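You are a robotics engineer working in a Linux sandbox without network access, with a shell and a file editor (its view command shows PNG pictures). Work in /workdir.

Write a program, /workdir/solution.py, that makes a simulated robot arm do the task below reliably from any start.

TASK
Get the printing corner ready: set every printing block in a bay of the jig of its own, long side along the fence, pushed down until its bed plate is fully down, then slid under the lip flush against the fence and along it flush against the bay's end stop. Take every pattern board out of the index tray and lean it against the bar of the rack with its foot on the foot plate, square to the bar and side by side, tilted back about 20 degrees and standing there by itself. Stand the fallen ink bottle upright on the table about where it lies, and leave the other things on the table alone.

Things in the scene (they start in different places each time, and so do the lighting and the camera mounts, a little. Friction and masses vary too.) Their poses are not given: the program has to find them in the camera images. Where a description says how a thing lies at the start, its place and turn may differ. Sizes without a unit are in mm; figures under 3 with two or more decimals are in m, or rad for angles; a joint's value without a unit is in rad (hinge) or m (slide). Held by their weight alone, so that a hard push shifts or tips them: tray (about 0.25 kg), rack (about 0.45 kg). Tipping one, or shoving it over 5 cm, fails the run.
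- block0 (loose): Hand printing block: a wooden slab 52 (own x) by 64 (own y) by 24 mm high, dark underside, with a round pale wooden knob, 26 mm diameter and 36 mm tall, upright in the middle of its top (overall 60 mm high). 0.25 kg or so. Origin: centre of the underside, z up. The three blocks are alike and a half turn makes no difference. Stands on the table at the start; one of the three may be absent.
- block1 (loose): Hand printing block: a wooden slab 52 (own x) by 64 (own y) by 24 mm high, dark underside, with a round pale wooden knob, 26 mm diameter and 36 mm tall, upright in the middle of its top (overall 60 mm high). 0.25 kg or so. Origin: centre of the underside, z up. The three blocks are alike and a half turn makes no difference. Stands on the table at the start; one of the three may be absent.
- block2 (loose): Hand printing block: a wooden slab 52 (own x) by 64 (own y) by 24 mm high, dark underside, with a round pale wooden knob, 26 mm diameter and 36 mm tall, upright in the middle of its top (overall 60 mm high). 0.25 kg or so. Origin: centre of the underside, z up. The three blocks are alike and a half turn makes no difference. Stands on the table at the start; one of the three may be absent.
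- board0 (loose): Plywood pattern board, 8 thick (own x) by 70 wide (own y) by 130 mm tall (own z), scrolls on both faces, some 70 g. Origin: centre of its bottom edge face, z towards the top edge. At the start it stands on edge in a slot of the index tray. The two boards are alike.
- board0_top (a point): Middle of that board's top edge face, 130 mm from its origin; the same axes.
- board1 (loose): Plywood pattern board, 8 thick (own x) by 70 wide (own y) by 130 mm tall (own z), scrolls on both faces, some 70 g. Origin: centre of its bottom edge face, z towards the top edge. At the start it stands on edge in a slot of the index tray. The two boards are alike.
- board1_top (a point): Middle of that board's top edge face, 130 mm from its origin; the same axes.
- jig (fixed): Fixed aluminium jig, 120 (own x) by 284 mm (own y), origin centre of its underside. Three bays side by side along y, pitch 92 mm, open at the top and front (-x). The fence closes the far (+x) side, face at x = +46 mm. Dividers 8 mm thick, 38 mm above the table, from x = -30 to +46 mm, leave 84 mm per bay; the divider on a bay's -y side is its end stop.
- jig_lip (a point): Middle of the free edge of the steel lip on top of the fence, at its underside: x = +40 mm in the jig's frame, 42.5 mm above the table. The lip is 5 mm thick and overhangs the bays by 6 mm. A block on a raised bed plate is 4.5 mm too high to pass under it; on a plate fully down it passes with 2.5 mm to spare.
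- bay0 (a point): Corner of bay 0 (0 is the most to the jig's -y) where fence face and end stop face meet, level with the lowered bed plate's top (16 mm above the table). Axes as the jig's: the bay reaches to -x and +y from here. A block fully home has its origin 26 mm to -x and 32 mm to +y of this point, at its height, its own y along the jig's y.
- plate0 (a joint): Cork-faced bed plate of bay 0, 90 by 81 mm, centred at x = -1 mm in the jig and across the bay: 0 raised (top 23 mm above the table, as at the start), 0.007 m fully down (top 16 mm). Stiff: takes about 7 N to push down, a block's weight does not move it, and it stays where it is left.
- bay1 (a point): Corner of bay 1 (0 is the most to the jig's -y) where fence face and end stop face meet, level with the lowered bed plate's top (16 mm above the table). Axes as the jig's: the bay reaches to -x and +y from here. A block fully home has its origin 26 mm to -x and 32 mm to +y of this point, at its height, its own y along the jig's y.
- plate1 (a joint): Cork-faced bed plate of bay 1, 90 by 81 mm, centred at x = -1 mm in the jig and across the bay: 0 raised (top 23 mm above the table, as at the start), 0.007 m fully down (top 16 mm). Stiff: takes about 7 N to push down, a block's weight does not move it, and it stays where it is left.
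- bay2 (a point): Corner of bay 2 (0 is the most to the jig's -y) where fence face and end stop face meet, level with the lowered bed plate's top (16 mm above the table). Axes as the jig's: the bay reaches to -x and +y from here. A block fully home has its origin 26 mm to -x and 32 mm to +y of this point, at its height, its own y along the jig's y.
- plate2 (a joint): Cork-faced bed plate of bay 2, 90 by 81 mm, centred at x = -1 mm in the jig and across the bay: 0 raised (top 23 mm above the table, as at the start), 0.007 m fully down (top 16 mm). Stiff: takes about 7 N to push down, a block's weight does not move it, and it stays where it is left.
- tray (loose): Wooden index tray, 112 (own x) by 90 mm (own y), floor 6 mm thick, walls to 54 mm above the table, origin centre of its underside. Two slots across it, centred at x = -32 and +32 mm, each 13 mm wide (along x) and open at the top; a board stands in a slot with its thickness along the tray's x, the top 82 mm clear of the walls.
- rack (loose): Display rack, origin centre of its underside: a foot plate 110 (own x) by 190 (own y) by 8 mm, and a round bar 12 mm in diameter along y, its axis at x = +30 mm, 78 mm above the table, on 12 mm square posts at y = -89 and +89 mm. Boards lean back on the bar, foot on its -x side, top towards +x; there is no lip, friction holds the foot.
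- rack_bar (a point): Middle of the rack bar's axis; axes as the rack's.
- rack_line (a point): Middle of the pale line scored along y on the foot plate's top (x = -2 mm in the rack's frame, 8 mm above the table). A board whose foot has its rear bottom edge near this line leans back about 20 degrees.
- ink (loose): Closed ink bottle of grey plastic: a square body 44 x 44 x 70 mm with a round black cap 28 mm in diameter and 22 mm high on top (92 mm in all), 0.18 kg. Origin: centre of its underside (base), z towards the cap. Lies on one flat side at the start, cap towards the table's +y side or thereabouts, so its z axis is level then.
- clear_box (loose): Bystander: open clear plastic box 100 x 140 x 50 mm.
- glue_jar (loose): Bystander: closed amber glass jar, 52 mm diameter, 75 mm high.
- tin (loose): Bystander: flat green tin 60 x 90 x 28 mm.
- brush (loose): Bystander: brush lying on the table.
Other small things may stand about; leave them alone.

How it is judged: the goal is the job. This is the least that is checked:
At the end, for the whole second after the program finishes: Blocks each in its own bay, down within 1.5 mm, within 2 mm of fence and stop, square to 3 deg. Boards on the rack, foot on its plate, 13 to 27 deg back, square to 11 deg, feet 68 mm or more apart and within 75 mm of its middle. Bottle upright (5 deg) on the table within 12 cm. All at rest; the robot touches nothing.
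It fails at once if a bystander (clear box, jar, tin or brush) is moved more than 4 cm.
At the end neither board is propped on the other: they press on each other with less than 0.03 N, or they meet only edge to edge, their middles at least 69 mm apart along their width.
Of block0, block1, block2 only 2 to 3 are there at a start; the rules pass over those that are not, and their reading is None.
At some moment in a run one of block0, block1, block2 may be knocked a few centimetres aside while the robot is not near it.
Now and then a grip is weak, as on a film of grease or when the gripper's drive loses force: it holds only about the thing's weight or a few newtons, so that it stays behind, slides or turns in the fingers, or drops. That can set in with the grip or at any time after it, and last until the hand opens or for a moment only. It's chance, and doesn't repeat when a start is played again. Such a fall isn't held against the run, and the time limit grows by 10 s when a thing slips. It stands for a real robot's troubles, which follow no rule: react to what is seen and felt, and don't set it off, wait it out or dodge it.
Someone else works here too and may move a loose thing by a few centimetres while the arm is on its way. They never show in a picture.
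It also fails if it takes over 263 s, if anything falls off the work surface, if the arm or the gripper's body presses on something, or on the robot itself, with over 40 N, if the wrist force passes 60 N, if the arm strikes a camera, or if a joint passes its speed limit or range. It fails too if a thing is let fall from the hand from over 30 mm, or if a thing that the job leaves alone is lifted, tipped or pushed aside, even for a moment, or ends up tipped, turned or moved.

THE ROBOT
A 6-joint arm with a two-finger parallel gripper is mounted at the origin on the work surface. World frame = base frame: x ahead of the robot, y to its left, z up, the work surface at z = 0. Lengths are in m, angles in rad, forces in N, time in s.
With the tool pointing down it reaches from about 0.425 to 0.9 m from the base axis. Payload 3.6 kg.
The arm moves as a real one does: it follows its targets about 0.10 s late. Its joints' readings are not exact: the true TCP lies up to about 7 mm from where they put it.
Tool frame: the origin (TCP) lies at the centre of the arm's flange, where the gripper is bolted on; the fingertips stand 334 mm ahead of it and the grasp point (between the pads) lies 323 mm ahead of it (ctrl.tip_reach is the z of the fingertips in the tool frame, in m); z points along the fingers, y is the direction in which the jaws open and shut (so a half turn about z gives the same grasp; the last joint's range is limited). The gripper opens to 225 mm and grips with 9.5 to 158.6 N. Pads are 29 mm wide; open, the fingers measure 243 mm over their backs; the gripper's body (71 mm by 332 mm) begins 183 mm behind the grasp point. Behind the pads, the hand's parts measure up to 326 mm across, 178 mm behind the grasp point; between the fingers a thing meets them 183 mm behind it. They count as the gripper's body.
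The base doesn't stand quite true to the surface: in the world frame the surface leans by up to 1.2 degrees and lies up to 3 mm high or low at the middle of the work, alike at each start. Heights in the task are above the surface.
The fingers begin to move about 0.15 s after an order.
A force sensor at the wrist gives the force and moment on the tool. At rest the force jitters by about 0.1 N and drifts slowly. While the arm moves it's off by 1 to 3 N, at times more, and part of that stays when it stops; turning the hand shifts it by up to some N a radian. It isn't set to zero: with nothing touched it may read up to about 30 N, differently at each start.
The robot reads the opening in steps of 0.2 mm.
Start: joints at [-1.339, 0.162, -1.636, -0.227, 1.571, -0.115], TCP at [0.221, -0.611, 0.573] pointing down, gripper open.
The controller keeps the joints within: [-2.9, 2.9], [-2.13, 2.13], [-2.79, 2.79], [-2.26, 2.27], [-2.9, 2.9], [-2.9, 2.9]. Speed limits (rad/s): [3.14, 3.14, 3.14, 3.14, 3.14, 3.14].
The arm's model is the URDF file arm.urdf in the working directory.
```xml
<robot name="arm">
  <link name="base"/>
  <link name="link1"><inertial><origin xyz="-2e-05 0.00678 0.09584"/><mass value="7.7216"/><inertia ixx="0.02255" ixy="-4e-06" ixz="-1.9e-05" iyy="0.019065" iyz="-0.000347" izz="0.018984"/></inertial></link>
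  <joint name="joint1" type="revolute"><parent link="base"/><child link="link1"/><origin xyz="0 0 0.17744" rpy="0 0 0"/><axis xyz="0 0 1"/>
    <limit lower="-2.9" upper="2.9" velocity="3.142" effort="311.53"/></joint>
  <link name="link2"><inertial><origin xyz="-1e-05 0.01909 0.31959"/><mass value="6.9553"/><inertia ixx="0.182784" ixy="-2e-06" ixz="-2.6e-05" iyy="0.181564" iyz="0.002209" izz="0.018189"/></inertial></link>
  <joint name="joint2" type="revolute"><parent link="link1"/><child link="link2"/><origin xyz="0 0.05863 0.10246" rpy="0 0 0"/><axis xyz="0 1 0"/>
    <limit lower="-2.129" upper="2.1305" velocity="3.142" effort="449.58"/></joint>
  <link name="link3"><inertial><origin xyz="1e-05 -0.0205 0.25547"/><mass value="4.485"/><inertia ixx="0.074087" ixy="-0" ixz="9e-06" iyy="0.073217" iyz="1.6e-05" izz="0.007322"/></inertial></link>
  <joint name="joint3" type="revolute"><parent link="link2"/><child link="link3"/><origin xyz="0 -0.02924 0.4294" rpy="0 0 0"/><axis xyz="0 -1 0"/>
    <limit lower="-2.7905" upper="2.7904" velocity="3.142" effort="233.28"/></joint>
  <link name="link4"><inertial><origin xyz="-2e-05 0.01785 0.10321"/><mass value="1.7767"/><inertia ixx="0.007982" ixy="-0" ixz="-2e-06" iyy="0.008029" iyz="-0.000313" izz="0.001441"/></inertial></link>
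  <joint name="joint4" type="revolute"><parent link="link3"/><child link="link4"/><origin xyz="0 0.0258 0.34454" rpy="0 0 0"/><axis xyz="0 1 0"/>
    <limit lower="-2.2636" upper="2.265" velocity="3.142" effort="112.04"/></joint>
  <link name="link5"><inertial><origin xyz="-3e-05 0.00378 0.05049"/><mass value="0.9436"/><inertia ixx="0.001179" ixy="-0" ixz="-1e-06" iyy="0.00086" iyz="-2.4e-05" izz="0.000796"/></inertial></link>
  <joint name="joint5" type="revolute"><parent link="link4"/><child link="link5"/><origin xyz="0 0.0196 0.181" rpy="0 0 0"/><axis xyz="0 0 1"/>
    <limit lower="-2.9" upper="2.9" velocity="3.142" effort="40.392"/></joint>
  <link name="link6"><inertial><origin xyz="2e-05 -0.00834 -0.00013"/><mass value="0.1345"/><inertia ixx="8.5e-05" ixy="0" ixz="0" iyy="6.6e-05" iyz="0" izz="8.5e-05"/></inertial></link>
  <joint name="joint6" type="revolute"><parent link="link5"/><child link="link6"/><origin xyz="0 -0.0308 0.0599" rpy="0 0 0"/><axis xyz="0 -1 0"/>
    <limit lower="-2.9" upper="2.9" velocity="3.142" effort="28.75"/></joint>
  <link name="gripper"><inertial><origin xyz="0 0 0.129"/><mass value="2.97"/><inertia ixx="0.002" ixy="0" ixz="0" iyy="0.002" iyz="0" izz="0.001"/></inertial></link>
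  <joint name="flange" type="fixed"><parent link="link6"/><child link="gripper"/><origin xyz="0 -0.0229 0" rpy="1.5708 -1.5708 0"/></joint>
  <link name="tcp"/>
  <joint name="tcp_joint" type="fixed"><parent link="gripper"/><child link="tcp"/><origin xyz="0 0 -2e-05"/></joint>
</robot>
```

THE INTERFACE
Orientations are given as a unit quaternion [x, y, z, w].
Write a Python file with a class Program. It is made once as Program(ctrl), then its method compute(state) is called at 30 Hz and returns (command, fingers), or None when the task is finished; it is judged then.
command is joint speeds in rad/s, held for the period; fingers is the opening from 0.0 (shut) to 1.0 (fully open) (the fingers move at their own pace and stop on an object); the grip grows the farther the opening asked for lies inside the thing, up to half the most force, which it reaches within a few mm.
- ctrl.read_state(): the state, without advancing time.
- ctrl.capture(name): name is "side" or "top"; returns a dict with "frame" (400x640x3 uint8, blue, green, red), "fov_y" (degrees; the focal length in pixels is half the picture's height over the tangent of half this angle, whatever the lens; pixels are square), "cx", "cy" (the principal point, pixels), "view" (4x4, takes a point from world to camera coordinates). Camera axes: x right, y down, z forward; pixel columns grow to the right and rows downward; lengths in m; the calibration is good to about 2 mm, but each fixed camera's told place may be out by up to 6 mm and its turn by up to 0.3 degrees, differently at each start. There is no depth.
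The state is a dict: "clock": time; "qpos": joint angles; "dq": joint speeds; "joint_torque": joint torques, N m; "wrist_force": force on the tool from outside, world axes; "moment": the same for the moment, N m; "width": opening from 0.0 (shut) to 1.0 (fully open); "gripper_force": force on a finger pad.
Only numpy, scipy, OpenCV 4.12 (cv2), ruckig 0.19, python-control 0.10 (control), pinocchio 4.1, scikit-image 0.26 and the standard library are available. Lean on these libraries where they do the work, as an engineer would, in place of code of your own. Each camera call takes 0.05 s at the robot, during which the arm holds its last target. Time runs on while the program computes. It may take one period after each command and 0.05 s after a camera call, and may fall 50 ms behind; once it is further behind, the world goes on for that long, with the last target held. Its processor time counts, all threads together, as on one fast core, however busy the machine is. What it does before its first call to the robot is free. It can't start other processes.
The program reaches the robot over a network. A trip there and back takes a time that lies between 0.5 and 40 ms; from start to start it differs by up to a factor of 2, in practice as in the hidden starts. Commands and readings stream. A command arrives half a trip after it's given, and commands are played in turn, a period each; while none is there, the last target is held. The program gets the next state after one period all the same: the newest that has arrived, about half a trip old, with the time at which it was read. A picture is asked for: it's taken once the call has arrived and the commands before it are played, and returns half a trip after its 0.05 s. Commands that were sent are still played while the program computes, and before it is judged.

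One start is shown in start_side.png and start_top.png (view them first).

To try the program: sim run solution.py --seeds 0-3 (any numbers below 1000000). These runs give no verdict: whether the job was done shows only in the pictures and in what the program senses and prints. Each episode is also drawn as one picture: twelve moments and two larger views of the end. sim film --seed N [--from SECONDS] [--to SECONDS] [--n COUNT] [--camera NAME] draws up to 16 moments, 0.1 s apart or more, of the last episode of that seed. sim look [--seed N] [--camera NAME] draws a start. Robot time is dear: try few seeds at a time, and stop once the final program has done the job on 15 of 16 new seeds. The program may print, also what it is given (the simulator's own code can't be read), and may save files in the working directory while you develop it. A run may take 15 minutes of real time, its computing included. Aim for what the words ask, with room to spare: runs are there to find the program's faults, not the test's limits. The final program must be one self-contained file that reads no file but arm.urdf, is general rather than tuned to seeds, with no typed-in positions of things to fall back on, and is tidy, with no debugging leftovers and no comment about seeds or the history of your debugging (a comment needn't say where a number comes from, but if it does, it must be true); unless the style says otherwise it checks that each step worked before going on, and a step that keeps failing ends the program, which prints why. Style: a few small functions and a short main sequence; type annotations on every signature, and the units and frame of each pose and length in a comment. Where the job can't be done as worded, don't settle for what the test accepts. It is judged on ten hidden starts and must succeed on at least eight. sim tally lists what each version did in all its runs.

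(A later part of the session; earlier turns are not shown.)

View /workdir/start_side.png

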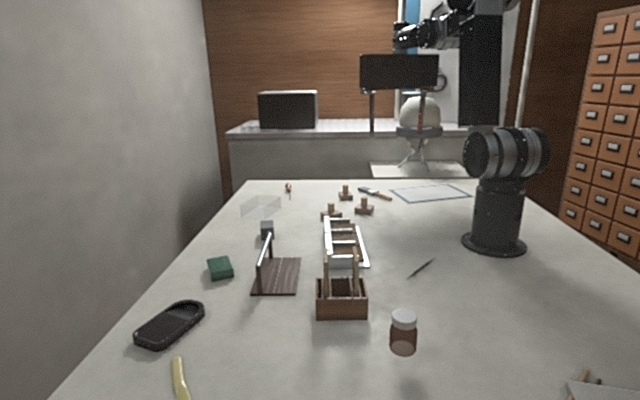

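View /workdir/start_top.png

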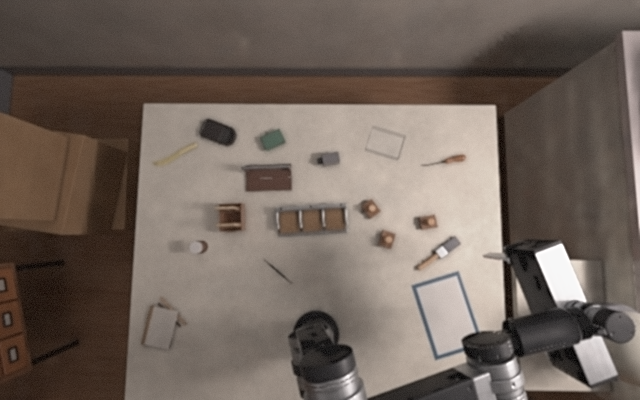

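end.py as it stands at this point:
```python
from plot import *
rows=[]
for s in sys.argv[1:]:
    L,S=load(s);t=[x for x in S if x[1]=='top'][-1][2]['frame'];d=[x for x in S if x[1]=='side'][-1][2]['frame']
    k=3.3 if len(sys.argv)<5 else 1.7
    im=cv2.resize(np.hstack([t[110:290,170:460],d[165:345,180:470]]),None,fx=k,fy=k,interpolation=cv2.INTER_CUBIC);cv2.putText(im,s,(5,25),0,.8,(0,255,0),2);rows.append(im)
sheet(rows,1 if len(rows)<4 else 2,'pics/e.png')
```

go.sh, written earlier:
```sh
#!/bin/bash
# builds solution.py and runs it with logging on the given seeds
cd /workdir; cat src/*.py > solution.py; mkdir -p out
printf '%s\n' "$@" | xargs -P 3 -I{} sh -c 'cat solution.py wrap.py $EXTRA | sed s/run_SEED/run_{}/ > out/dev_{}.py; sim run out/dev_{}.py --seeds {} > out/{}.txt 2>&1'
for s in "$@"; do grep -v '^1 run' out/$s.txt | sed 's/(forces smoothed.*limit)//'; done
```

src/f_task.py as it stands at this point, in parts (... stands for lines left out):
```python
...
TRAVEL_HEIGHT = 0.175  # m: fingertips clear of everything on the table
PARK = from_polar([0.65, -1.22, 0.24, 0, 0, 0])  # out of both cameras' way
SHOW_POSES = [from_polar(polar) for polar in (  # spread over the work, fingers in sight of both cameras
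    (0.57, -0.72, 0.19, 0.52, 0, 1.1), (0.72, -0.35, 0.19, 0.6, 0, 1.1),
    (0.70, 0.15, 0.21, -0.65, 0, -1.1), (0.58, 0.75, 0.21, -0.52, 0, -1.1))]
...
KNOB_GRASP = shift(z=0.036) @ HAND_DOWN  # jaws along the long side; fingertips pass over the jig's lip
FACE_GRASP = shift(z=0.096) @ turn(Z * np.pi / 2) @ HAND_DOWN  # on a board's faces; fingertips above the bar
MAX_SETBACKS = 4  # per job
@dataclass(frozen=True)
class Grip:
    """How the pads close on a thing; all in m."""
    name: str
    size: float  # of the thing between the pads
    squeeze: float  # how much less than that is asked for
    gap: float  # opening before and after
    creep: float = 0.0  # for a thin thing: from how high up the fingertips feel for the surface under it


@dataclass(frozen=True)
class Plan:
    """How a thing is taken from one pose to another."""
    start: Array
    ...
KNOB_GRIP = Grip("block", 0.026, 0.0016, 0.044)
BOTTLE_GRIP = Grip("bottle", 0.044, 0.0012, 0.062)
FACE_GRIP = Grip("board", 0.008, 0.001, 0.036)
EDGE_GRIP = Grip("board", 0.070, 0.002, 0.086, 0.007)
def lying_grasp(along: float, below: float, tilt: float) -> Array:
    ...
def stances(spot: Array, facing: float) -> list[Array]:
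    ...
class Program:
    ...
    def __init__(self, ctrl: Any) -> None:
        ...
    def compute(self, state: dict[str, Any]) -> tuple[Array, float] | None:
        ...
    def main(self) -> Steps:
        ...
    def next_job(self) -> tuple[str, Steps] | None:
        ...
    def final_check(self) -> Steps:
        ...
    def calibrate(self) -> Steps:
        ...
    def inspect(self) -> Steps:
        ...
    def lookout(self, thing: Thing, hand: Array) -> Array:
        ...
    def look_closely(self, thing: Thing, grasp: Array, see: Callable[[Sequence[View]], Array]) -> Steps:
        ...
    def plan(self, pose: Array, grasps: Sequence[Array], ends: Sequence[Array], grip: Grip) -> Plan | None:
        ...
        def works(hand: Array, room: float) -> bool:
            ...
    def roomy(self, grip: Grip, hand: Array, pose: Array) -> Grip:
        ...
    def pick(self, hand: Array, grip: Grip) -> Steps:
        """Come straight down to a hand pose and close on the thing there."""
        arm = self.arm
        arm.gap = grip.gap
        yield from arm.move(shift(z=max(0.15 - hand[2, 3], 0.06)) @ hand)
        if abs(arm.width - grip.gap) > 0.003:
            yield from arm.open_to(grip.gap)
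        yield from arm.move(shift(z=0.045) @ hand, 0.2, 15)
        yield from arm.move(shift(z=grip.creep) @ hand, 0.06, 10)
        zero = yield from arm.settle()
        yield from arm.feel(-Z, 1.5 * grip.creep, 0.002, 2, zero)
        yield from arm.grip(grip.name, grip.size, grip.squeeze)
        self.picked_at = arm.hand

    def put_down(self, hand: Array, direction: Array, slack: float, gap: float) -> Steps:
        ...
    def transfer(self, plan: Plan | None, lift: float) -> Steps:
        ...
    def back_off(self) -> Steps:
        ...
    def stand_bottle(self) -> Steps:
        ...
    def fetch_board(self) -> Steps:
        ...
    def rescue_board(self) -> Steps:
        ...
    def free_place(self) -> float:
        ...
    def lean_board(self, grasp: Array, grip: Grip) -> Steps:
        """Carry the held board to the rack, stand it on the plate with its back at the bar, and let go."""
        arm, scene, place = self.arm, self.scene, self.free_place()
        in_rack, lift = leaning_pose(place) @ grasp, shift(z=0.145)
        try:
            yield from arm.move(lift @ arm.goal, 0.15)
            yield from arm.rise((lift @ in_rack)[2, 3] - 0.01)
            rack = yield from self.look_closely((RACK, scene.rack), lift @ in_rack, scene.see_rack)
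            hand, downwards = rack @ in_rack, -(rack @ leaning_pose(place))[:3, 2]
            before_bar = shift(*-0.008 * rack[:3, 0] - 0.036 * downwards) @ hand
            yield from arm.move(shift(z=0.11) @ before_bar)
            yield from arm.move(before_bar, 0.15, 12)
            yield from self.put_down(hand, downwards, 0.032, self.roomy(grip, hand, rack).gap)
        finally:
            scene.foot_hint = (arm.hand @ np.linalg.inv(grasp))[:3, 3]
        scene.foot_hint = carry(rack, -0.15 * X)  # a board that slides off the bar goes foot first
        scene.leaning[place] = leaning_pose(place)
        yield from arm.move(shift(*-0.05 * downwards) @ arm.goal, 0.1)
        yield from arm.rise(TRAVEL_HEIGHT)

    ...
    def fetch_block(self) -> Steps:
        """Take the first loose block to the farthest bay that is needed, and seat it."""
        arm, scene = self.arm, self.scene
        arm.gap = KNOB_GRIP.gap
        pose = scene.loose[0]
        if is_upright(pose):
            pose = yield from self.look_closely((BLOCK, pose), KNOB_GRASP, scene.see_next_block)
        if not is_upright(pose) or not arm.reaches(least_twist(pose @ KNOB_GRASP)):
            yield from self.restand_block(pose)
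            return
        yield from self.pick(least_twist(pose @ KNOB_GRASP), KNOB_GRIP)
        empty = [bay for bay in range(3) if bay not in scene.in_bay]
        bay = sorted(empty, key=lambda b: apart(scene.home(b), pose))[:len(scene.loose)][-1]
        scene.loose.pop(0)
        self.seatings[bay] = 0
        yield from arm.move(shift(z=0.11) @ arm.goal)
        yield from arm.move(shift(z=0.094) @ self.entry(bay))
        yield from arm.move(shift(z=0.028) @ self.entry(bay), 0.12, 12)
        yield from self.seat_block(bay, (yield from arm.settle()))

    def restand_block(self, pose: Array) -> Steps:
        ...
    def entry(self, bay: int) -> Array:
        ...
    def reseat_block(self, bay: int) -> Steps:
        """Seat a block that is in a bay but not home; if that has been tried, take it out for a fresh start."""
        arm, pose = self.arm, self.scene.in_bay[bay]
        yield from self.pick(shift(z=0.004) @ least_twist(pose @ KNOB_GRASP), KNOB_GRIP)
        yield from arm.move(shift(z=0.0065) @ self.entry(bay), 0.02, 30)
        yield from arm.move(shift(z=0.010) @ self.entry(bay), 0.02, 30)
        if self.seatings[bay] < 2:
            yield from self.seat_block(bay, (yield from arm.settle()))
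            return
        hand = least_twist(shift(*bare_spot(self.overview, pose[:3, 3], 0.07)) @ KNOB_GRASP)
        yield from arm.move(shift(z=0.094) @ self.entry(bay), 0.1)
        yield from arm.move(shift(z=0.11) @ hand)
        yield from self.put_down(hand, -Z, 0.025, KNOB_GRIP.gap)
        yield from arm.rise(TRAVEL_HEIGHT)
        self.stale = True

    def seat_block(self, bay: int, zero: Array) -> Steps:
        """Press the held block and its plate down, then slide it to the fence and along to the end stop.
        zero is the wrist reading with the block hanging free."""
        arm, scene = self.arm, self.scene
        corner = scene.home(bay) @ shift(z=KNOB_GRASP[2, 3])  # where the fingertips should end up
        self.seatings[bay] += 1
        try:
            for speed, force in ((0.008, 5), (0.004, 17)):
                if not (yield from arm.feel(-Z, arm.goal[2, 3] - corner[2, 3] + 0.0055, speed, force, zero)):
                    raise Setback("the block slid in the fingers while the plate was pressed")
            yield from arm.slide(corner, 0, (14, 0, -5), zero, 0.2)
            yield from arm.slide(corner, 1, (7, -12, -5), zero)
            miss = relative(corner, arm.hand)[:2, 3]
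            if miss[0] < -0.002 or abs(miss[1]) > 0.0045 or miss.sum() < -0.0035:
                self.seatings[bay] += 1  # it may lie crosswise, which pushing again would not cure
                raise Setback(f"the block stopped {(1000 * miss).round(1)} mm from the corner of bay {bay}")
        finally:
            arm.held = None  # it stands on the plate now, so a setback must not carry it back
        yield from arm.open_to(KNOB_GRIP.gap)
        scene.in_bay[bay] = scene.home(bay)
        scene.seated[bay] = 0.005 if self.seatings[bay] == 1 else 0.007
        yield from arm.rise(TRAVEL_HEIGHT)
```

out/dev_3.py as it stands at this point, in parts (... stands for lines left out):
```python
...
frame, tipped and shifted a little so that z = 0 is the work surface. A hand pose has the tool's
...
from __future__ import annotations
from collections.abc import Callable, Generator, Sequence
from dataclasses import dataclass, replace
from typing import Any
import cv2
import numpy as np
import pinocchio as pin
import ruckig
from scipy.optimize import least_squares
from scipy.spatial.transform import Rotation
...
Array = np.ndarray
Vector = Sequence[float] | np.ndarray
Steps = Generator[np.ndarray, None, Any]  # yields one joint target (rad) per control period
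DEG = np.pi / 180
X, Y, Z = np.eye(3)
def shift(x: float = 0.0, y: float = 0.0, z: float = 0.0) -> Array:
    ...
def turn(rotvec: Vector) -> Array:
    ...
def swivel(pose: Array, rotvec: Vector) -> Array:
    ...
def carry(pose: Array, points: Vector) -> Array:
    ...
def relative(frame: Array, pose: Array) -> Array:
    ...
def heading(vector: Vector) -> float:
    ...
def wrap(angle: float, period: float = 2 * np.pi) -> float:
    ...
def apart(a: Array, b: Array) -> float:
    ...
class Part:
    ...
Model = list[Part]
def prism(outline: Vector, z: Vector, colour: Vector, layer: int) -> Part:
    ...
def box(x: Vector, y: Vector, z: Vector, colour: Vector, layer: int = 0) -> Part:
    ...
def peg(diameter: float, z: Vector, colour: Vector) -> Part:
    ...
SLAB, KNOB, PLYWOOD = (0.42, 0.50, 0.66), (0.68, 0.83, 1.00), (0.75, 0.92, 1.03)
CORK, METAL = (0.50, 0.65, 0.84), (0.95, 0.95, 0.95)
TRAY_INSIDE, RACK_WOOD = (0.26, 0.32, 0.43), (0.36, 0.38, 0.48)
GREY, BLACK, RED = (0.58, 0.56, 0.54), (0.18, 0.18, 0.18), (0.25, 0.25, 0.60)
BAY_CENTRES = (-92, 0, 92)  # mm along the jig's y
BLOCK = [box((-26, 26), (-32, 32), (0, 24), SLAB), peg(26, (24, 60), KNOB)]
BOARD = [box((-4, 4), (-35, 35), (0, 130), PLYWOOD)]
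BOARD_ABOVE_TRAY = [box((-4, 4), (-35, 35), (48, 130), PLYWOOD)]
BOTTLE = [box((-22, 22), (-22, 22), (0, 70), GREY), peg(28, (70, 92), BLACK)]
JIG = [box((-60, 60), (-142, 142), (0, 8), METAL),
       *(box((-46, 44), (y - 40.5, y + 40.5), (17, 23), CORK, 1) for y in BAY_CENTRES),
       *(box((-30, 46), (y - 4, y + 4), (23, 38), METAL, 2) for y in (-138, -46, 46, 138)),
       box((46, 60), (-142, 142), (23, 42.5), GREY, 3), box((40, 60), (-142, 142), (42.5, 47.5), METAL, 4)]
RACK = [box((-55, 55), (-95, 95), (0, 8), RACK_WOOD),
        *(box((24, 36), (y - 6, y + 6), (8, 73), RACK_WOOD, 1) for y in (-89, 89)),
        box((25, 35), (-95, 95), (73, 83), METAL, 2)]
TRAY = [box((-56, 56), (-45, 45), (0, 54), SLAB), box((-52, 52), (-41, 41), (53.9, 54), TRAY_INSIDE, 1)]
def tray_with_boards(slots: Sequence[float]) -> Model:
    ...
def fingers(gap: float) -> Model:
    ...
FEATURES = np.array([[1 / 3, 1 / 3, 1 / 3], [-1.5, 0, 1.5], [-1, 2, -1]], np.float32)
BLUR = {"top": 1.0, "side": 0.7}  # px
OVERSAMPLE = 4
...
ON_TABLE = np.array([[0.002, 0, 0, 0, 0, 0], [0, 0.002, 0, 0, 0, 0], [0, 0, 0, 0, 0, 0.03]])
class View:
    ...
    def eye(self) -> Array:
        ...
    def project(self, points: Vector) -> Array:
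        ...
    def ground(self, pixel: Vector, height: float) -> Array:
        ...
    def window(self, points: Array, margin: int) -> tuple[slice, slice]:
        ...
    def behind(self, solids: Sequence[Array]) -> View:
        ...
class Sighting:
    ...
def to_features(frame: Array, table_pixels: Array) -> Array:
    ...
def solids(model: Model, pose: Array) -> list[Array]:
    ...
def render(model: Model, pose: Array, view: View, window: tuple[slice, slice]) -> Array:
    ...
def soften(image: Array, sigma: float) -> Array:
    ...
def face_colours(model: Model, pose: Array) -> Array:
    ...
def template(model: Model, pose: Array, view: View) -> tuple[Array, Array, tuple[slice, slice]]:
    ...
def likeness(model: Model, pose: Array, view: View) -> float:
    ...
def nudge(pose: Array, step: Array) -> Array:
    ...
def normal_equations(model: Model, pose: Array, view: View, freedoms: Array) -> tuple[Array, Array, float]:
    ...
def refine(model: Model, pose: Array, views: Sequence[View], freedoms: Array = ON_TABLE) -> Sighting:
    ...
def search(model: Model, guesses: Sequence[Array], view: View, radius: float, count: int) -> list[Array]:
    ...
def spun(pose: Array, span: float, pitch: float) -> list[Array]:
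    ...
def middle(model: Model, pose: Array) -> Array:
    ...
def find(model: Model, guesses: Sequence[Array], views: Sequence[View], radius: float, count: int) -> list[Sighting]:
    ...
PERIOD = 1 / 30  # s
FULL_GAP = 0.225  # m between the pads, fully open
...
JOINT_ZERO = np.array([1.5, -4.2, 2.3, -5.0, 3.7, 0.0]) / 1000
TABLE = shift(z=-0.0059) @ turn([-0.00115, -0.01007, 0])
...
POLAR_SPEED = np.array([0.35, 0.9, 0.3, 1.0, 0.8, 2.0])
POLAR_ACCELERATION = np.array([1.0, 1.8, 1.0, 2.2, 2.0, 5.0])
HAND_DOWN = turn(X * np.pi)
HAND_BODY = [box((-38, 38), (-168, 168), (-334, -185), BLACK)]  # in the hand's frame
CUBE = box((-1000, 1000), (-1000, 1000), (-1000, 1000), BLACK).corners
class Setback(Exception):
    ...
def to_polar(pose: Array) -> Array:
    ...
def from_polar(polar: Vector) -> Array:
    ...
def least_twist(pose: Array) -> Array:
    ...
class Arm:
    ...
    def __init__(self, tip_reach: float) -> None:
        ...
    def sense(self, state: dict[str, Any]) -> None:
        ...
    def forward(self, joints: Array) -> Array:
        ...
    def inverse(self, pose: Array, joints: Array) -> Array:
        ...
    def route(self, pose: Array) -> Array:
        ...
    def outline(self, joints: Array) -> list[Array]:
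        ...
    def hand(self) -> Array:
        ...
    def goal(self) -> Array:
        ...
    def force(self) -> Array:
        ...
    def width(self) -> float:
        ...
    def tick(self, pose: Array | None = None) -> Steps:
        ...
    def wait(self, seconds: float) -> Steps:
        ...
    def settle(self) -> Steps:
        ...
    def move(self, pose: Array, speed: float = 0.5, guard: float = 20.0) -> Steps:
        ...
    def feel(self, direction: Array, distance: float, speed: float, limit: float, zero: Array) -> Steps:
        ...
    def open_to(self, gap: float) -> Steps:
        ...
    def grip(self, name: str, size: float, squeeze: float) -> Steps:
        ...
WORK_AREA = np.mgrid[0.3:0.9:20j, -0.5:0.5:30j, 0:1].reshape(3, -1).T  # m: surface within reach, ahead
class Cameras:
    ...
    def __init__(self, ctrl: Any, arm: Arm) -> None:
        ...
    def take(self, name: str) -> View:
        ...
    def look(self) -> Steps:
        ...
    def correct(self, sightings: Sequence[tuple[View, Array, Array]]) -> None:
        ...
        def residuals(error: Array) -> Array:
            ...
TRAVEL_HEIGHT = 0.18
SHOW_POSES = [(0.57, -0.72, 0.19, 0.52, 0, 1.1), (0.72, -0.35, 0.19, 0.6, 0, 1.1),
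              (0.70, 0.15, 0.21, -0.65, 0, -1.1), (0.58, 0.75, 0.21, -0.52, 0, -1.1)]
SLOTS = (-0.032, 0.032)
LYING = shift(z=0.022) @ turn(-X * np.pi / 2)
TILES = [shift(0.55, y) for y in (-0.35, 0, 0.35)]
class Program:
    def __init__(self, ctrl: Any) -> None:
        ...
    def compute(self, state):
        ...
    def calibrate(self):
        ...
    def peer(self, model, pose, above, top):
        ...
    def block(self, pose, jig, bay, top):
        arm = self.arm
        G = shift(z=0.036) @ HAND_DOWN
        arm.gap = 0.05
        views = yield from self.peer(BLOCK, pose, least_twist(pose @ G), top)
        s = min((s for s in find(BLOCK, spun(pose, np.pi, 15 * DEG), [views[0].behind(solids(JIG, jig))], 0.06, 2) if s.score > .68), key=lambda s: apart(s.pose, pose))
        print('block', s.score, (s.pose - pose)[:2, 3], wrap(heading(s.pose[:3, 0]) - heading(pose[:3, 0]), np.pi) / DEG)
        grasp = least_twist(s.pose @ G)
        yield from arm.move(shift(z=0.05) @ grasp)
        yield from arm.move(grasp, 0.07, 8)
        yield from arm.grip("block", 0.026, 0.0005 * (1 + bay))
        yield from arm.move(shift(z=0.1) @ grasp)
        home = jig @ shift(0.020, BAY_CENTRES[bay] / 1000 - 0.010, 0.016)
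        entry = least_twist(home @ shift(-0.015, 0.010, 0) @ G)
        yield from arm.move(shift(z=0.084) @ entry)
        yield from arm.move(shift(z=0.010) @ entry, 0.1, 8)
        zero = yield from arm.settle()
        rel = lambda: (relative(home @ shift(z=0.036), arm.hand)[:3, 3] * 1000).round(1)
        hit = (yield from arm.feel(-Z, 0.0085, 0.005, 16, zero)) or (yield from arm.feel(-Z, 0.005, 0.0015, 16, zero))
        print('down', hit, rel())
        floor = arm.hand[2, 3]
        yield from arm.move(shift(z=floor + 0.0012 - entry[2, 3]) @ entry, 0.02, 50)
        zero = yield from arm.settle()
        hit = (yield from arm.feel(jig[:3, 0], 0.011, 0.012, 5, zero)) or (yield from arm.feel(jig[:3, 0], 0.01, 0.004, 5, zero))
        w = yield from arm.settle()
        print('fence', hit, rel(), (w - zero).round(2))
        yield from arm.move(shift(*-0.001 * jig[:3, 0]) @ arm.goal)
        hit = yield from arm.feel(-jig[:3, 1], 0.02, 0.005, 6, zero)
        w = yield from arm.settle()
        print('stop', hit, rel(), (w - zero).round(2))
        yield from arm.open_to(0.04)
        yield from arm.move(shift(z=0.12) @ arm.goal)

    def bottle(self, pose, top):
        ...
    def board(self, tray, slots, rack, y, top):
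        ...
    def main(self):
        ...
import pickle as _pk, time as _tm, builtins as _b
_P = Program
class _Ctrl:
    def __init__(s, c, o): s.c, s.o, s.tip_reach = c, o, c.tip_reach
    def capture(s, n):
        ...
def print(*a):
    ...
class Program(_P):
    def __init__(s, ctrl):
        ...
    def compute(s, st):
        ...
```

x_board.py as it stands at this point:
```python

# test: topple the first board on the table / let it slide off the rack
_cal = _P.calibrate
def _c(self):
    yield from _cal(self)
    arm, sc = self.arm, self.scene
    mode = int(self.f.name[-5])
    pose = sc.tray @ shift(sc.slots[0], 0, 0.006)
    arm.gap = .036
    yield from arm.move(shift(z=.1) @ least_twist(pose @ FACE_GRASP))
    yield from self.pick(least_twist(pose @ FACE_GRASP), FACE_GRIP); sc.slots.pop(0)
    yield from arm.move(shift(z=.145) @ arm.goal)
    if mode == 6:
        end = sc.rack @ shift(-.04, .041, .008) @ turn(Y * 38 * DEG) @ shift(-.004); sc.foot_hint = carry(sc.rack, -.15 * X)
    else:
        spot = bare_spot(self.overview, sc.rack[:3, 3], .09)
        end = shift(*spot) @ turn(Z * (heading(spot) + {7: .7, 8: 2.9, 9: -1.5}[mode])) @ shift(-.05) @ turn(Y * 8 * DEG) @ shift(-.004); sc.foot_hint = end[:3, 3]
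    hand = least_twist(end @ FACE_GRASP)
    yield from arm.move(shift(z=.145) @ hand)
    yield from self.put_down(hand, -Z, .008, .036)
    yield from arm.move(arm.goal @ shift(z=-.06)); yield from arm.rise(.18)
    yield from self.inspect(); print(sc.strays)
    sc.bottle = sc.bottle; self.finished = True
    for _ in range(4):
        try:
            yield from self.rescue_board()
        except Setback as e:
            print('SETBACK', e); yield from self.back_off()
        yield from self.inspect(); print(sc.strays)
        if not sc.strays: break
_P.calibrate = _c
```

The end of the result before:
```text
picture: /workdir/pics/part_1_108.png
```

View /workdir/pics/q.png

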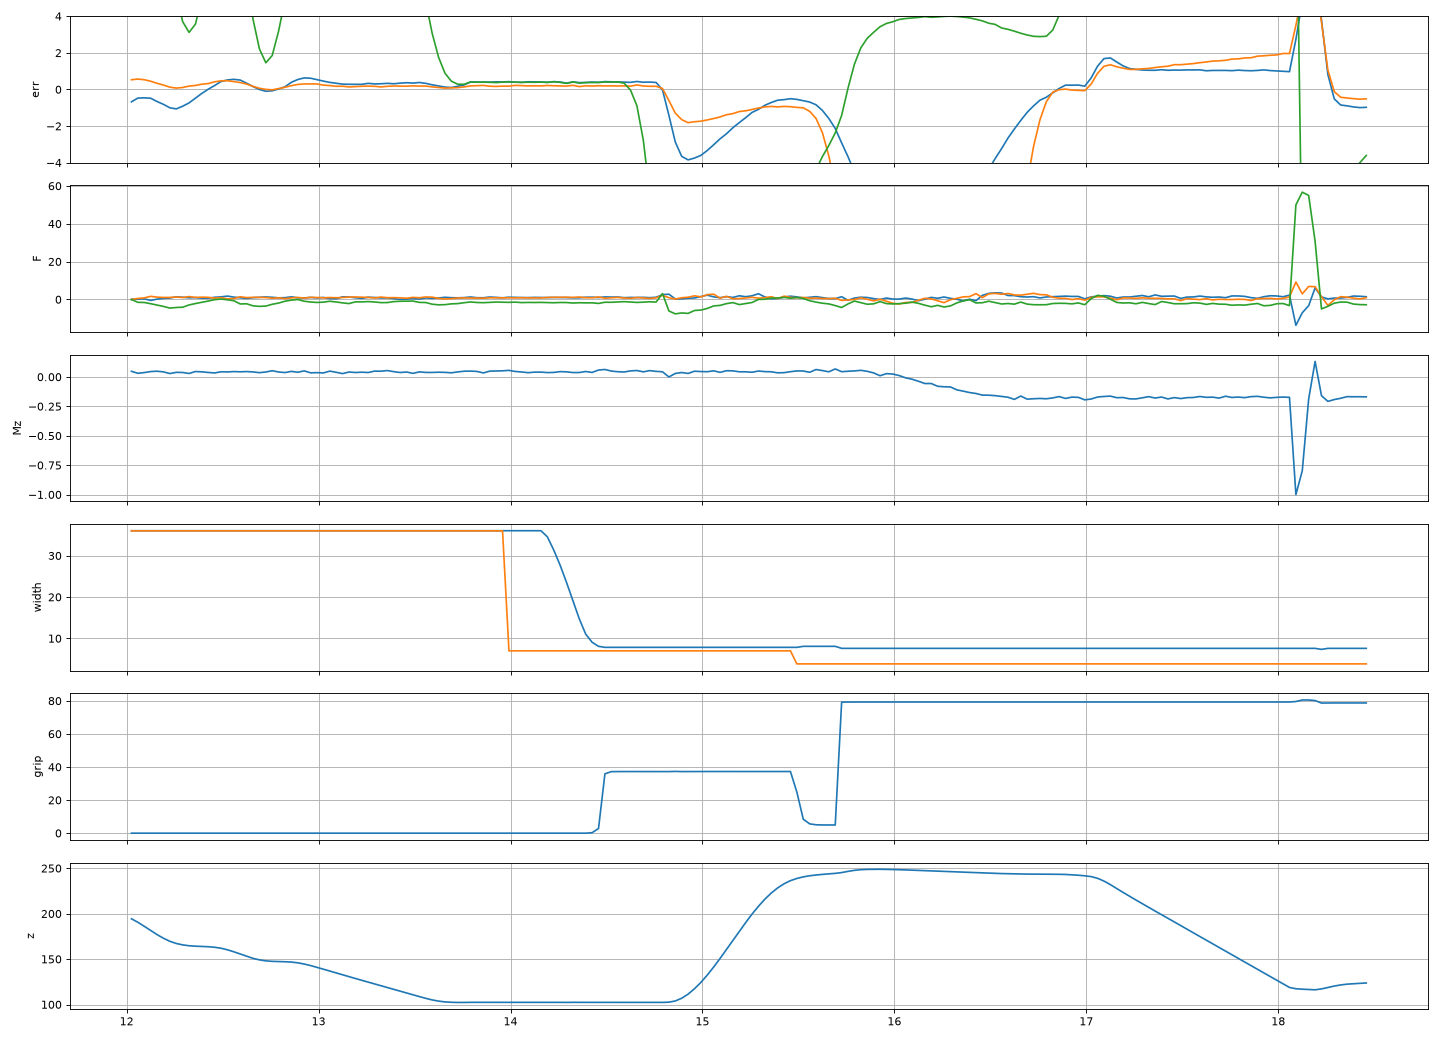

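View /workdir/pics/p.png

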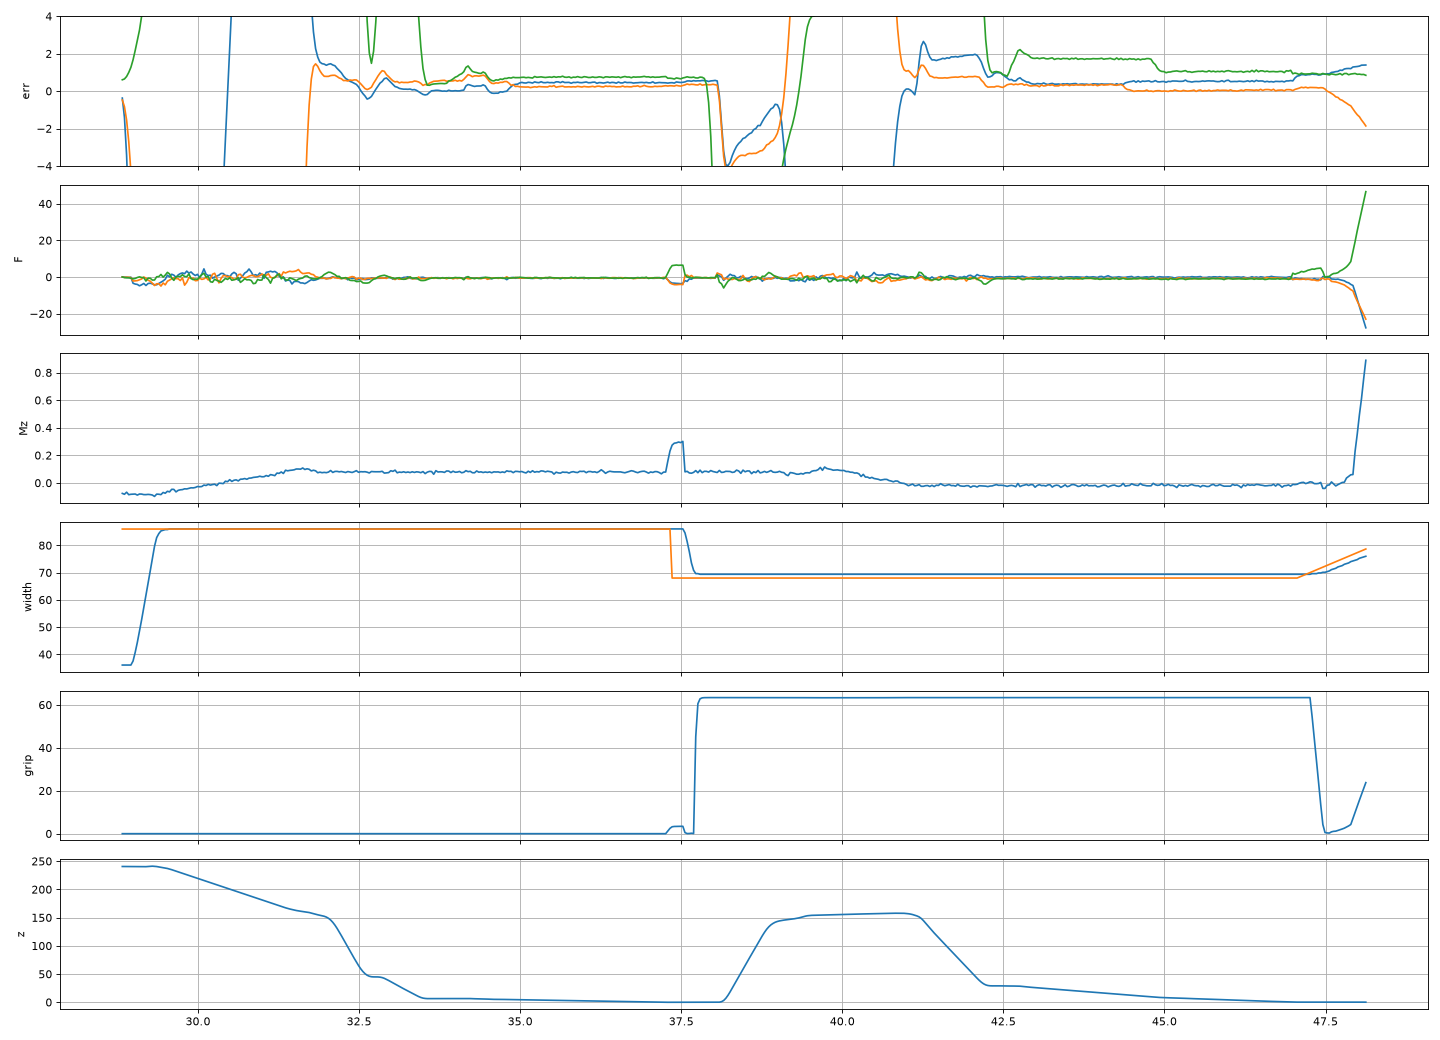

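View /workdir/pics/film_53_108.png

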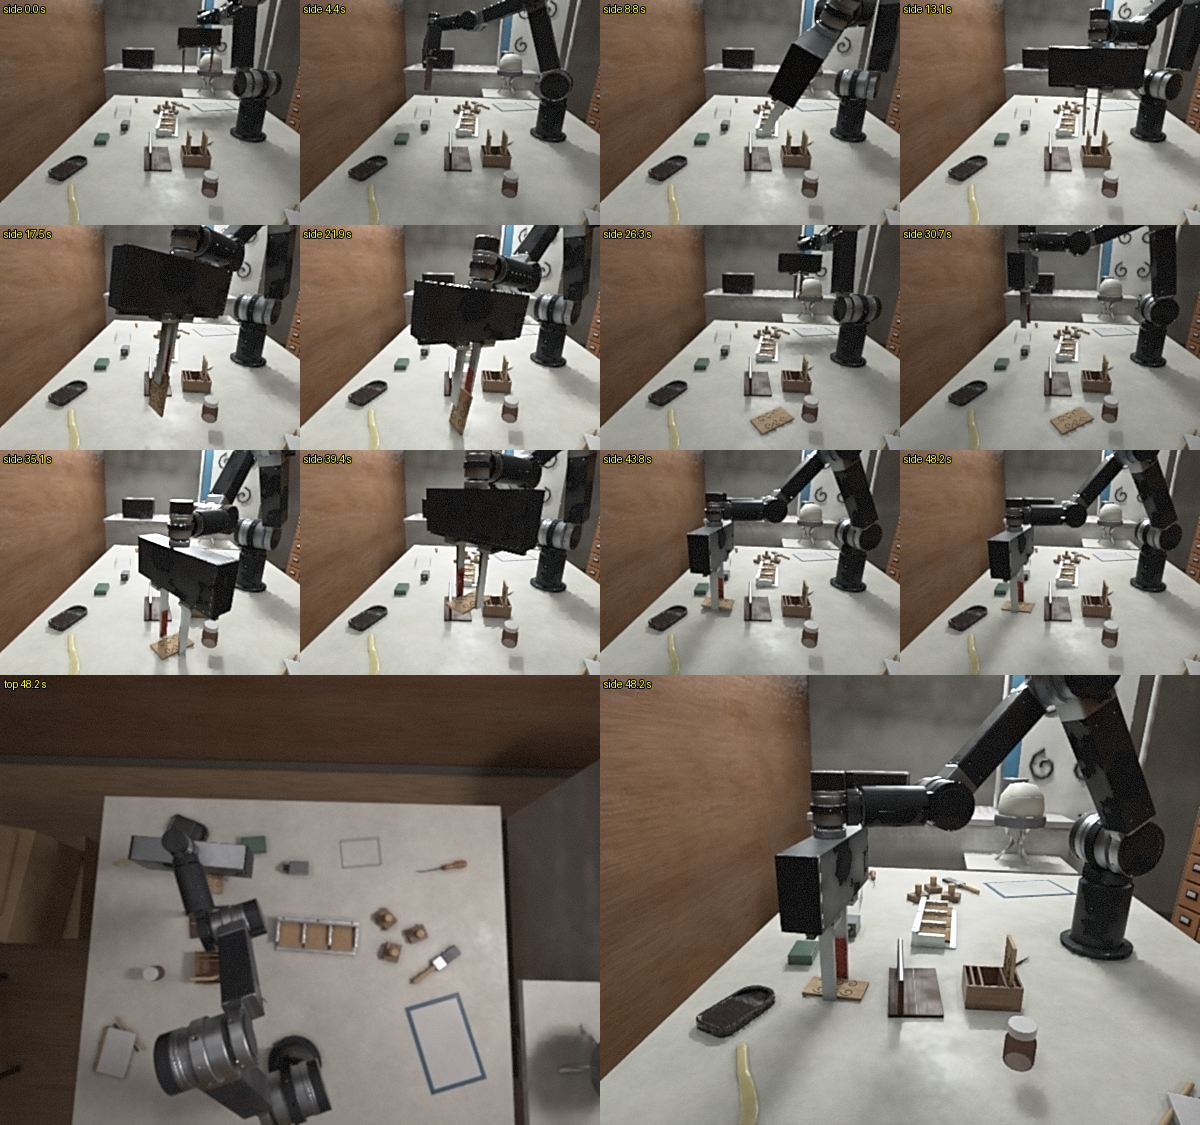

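```bash
cd /workdir; python - <<'E'
p='src/f_task.py';s=open(p).read()
s=s.replace('''        yield from arm.feel(-Z, 1.5 * grip.creep, 0.002, 2, zero)
''','''        if grip.creep and (yield from arm.feel(-Z, grip.creep + 0.004, grip.creep / 3.5, 2, zero)):
            just_clear = shift(z=arm.hand[2, 3] - arm.goal[2, 3] + 0.0007) @ arm.goal
            yield from arm.move(shift(z=0.006) @ just_clear, 0.02, 30)  # the joints' friction swallows a smaller step
            yield from arm.move(just_clear, 0.006)
            yield from arm.wait(0.3)
''').replace("# for a thin thing: from how high up the fingertips feel for the surface under it","# from how far above the grasp the fingertips feel their way, lest they hit a surface")
s=s.replace("yield from self.pick(shift(z=0.004) @ least_twist(pose @ KNOB_GRASP), KNOB_GRIP)","yield from self.pick(shift(z=0.007) @ least_twist(pose @ KNOB_GRASP), replace(KNOB_GRIP, creep=0.016))")
s=s.replace("shift(z=0.0065) @ self.entry","shift(z=0.0055) @ self.entry").replace("shift(z=0.010) @ self.entry","shift(z=0.012) @ self.entry")
s=s.replace("@ grasp, shift(z=0.145)","@ grasp, shift(z=0.17)").replace("shift(z=0.11) @ before_bar","shift(z=0.135) @ before_bar")
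s=s.replace("shift(z=0.11) @ arm.goal","shift(z=0.12) @ arm.goal").replace("shift(z=0.094) @ self.entry","shift(z=0.104) @ self.entry").replace("shift(z=0.028) @ self.entry","shift(z=0.031) @ self.entry").replace("shift(z=0.11) @ hand","shift(z=0.12) @ hand")
s=s.replace('''            yield from arm.slide(corner, 0,''','''            if arm.hand[2, 3] - corner[2, 3] > 0.013:
                raise Setback("the block stopped too high, or hangs by the end of its knob")
            yield from arm.slide(corner, 0,''')
open(p,'w').write(s)
E
sed -i 's/put_down(hand, -Z, .008/put_down(hand, -Z, .03/; s/shift(-.04, .041, .008) @ turn(Y \* 38/shift(-.045, .041, .008) @ turn(Y * 20/' x_board.py
cat > x_lay.py <<'E'

# test: lay a block on its side / turn the bottle round before the job starts
_cal = _P.calibrate
def _c(self):
    yield from _cal(self)
    arm, sc = self.arm, self.scene
    mode = int(self.f.name[-5])
    yield from self.inspect()
    pose = sc.bottle
    end = shift(*middle(BOTTLE, pose)[:2]) @ turn(Z * {0: -1.5, 1: 2.9, 2: 0.1}[mode]) @ shift(-.035, 0, .022) @ LYING
    plan = self.plan(pose, [lying_grasp(.036, .008, 0)], [end], BOTTLE_GRIP)
    try:
        yield from self.transfer(plan, .06)
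    except Setback as e:
        print('setup', e); yield from self.back_off()
    try:
        pose = yield from self.look_closely((BLOCK, sc.loose[0]), KNOB_GRASP, sc.see_next_block)
        ends = [s @ shift(-.02, 0, .026) @ LYING for s in stances(bare_spot(self.overview, pose[:3, 3], .07), mode * 2.0 + 1)]
        gs = [lying_grasp(.039, .008, t * DEG) for t in (45, 35)]
        plan = self.plan(pose, gs, ends, KNOB_GRIP)
        if not plan:
            sc.loose[0] = pose = pose @ turn(Z * np.pi); plan = self.plan(pose, gs, ends, KNOB_GRIP)
        yield from self.transfer(plan, .1)
    except Setback as e:
        print('setup', e); yield from self.back_off()
    print('SETUP DONE'); self.stale = True
_P.calibrate = _c
E
EXTRA=x_board.py ./go.sh 106 107 108;  EXTRA=x_lay.py ./go.sh 110 111; python end.py 106 107 108 110 111
```

View /workdir/pics/e.png

```text
seed 106: stopped at 51.33 s: the force at the wrist passed 60 N (51.33 s, 4.01 s of it while the program computed)
  peaks : {'wrist_N': 60.75, 'joint_speed': 0.69}; upsets: ['block0 knocked at 42.2 s']
  printed:
    [24.6] landed [ 0.2 -0.1 -1.9]
    [28.8] survey: bottle up False | slots [-0.032] strays 1 lean [] | loose 2 bays {}
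    [28.8] [array([[ 0.0142, -0.1149,  0.9933,  0.4866],
           [ 0.0015,  0.9934,  0.1149,  0.3441],
           [-0.9999, -0.0002,  0.0142,  0.0077],
           [ 0.    ,  0.    ,  0.    ,  1.    ]])]
seed 106 drawn, picture: /workdir/pics/film_56_106.png
seed 107: ran (101.04 s, 11.15 s of it while the program computed)
  peaks : {'wrist_N': 4.88, 'joint_speed': 0.69}; upsets: ['block1 knocked at 48.0 s']
  printed:
    [24.5] landed [-0.   0.  -1.1]
    [28.8] survey: bottle up False | slots [-0.032] strays 1 lean [] | loose 3 bays {}
    [28.8] [array([[ 0.0289, -0.9991,  0.0325,  0.4358],
           [ 0.3732,  0.041 ,  0.9269,  0.3913],
           [-0.9273, -0.0147,  0.374 ,  0.0273],
           [ 0.    ,  0.    ,  0.    ,  1.    ]])]
    [41.5] SETBACK no firm grip on the board, with the pads 68.2 mm apart
    [46.2] survey: bottle up False | slots [-0.032] strays 1 lean [] | loose 3 bays {}
    [46.2] [array([[ 0.0282, -0.9991,  0.0308,  0.4359],
           [ 0.3722,  0.0391,  0.9273,  0.3912],
           [-0.9277, -0.0147,  0.373 ,  0.0273],
           [ 0.    ,  0.    ,  0.    ,  1.    ]])]
    [58.6] SETBACK no firm grip on the board, with the pads 68.2 mm apart
    [63.3] survey: bottle up False | slots [-0.032] strays 1 lean [] | loose 3 bays {}
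    [63.3] [array([[ 0.0287, -0.9991,  0.0307,  0.436 ],
           [ 0.3754,  0.0392,  0.926 ,  0.3914],
           [-0.9264, -0.0151,  0.3762,  0.027 ],
           [ 0.    ,  0.    ,  0.    ,  1.    ]])]
    [75.6] SETBACK no firm grip on the board, with the pads 68.2 mm apart
    [80.3] survey: bottle up False | slots [-0.032] strays 1 lean [] | loose 3 bays {}
    [80.3] [array([[ 0.0284, -0.9991,  0.0326,  0.4358],
           [ 0.3744,  0.0409,  0.9264,  0.3913],
           [-0.9268, -0.0141,  0.3752,  0.0271],
           [ 0.    ,  0.    ,  0.    ,  1.    ]])]
    [93.1] SETBACK no firm grip on the board, with the pads 68.2 mm apart
    [97.8] survey: bottle up False | slots [-0.032] strays 1 lean [] | loose 3 bays {}
    [97.8] [array([[ 0.0278, -0.9991,  0.0324,  0.4358],
           [ 0.3727,  0.0404,  0.9271,  0.3912],
           [-0.9275, -0.0137,  0.3735,  0.0273],
           [ 0.    ,  0.    ,  0.    ,  1.    ]])]
    [97.8] Done: 3 blocks home, both boards on the rack, bottle upright.
seed 107 drawn, picture: /workdir/pics/film_57_107.png
seed 108: ran (111.54 s, 11.98 s of it while the program computed)
  peaks : {'wrist_N': 8.79, 'joint_speed': 0.69}; upsets: ['block0 was moved 27 mm at 1.3 s', 'block1 knocked at 50.5 s']
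  printed:
    [24.2] landed [ 0.4  0.1 -0.4]
    [28.6] survey: bottle up False | slots [-0.032] strays 1 lean [] | loose 3 bays {}
    [28.6] [array([[ 0.0081,  0.6221, -0.7829,  0.4684],
           [ 0.0068, -0.7829, -0.6221,  0.5603],
           [-0.9999, -0.0003, -0.0106,  0.0006],
           [ 0.    ,  0.    ,  0.    ,  1.    ]])]
    [52.2] landed [ 0.4 -0.4 -1.8]
    [56.6] survey: bottle up False | slots [-0.032] strays 1 lean [] | loose 3 bays {}
    [56.6] [array([[-0.0178,  0.084 ,  0.9963,  0.5743],
           [ 0.0013,  0.9965, -0.084 ,  0.3061],
           [-0.9998, -0.0002, -0.0179,  0.0456],
           [ 0.    ,  0.    ,  0.    ,  1.    ]])]
    [69.3] SETBACK no firm grip on the board, with the pads 68.2 mm apart
    [73.8] survey: bottle up False | slots [-0.032] strays 1 lean [] | loose 3 bays {}
    [73.8] [array([[-0.0152,  0.0832,  0.9964,  0.5745],
           [ 0.0011,  0.9965, -0.0832,  0.306 ],
           [-0.9999, -0.0002, -0.0153,  0.0455],
           [ 0.    ,  0.    ,  0.    ,  1.    ]])]
    [86.5] SETBACK no firm grip on the board, with the pads 68.2 mm apart
    [91.0] survey: bottle up False | slots [-0.032] strays 1 lean [] | loose 3 bays {}
    [91.0] [array([[-0.0154,  0.0827,  0.9965,  0.5746],
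           [ 0.0011,  0.9966, -0.0827,  0.3058],
           [-0.9999, -0.0002, -0.0154,  0.0453],
           [ 0.    ,  0.    ,  0.    ,  1.    ]])]
    [103.6] SETBACK no firm grip on the board, with the pads 68.2 mm apart
    [108.1] survey: bottle up False | slots [-0.032] strays 1 lean [] | loose 3 bays {}
    [108.1] [array([[-0.015 ,  0.0818,  0.9965,  0.5744],
           [ 0.0008,  0.9966, -0.0818,  0.3058],
           [-0.9999, -0.0004, -0.015 ,  0.0453],
           [ 0.    ,  0.    ,  0.    ,  1.    ]])]
    [108.1] Done: 3 blocks home, both boards on the rack, bottle upright.
seed 108 drawn, picture: /workdir/pics/film_58_108.png
seed 110: stopped at 172.12 s: the force at the wrist passed 60 N (172.12 s, 5.15 s of it while the program computed)
  peaks : {'wrist_N': 60.96, 'joint_speed': 0.69}; upsets: ['block1 knocked at 45.7 s']
  printed:
    [13.2] survey: bottle up False | slots [0.032, -0.032] strays 0 lean [] | loose 3 bays {}
    [28.0] landed [-0.  -0.1 -0.3]
    [45.6] landed [ 0.5  0.  -5.1]
    [46.9] SETUP DONE
    [48.8] survey: bottle up False | slots [0.032, -0.032] strays 0 lean [] | loose 3 bays {}
    [66.1] landed [-0.   0.  -2.7]
    [84.9] landed [-0.1  0.  -1. ]
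    [91.4] Setback with the board: the board slipped out of the hand.
    [95.2] survey: bottle up True | slots [-0.032] strays 0 lean [([-4.0, -44.0], [-0.7, 19.2])] | loose 3 bays {}
    [114.9] landed [-0.1 -0.1 -1. ]
    [141.2] corner [-0.3 -1.5  0.6] yaw 1.4
    [165.8] corner [ 2.7 -1.7  0.8] yaw -0.1
seed 110 drawn, picture: /workdir/pics/film_59_110.png
seed 111: ran (62.62 s, 10.57 s of it while the program computed)
  peaks : {'wrist_N': 7.75, 'joint_speed': 0.67}; upsets: ['block0 knocked at 12.0 s']
  printed:
    [13.1] survey: bottle up False | slots [0.032, -0.032] strays 0 lean [] | loose 2 bays {}
    [27.2] landed [ 0.1 -0.  -0.2]
    [45.0] landed [ 0.3 -0.5 -4.1]
    [46.4] SETUP DONE
    [48.0] survey: bottle up False | slots [0.032, -0.032] strays 0 lean [] | loose 1 bays {}
    [48.0] Setback with the survey: cannot see the missing block.
    [50.8] survey: bottle up False | slots [0.032, -0.032] strays 0 lean [] | loose 1 bays {}
    [50.8] Setback with the survey: cannot see the missing block.
    [53.4] survey: bottle up False | slots [0.032, -0.032] strays 0 lean [] | loose 1 bays {}
    [53.4] Setback with the survey: cannot see the missing block.
    [56.0] survey: bottle up False | slots [0.032, -0.032] strays 0 lean [] | loose 1 bays {}
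    [56.0] Setback with the survey: cannot see the missing block.
    [58.9] survey: bottle up False | slots [0.032, -0.032] strays 0 lean [] | loose 1 bays {}
    [58.9] Setback with the survey: cannot see the missing block.
    [61.3] Giving up: too many setbacks with the survey; last, cannot see the missing block.
seed 111 drawn, picture: /workdir/pics/film_60_111.png
```

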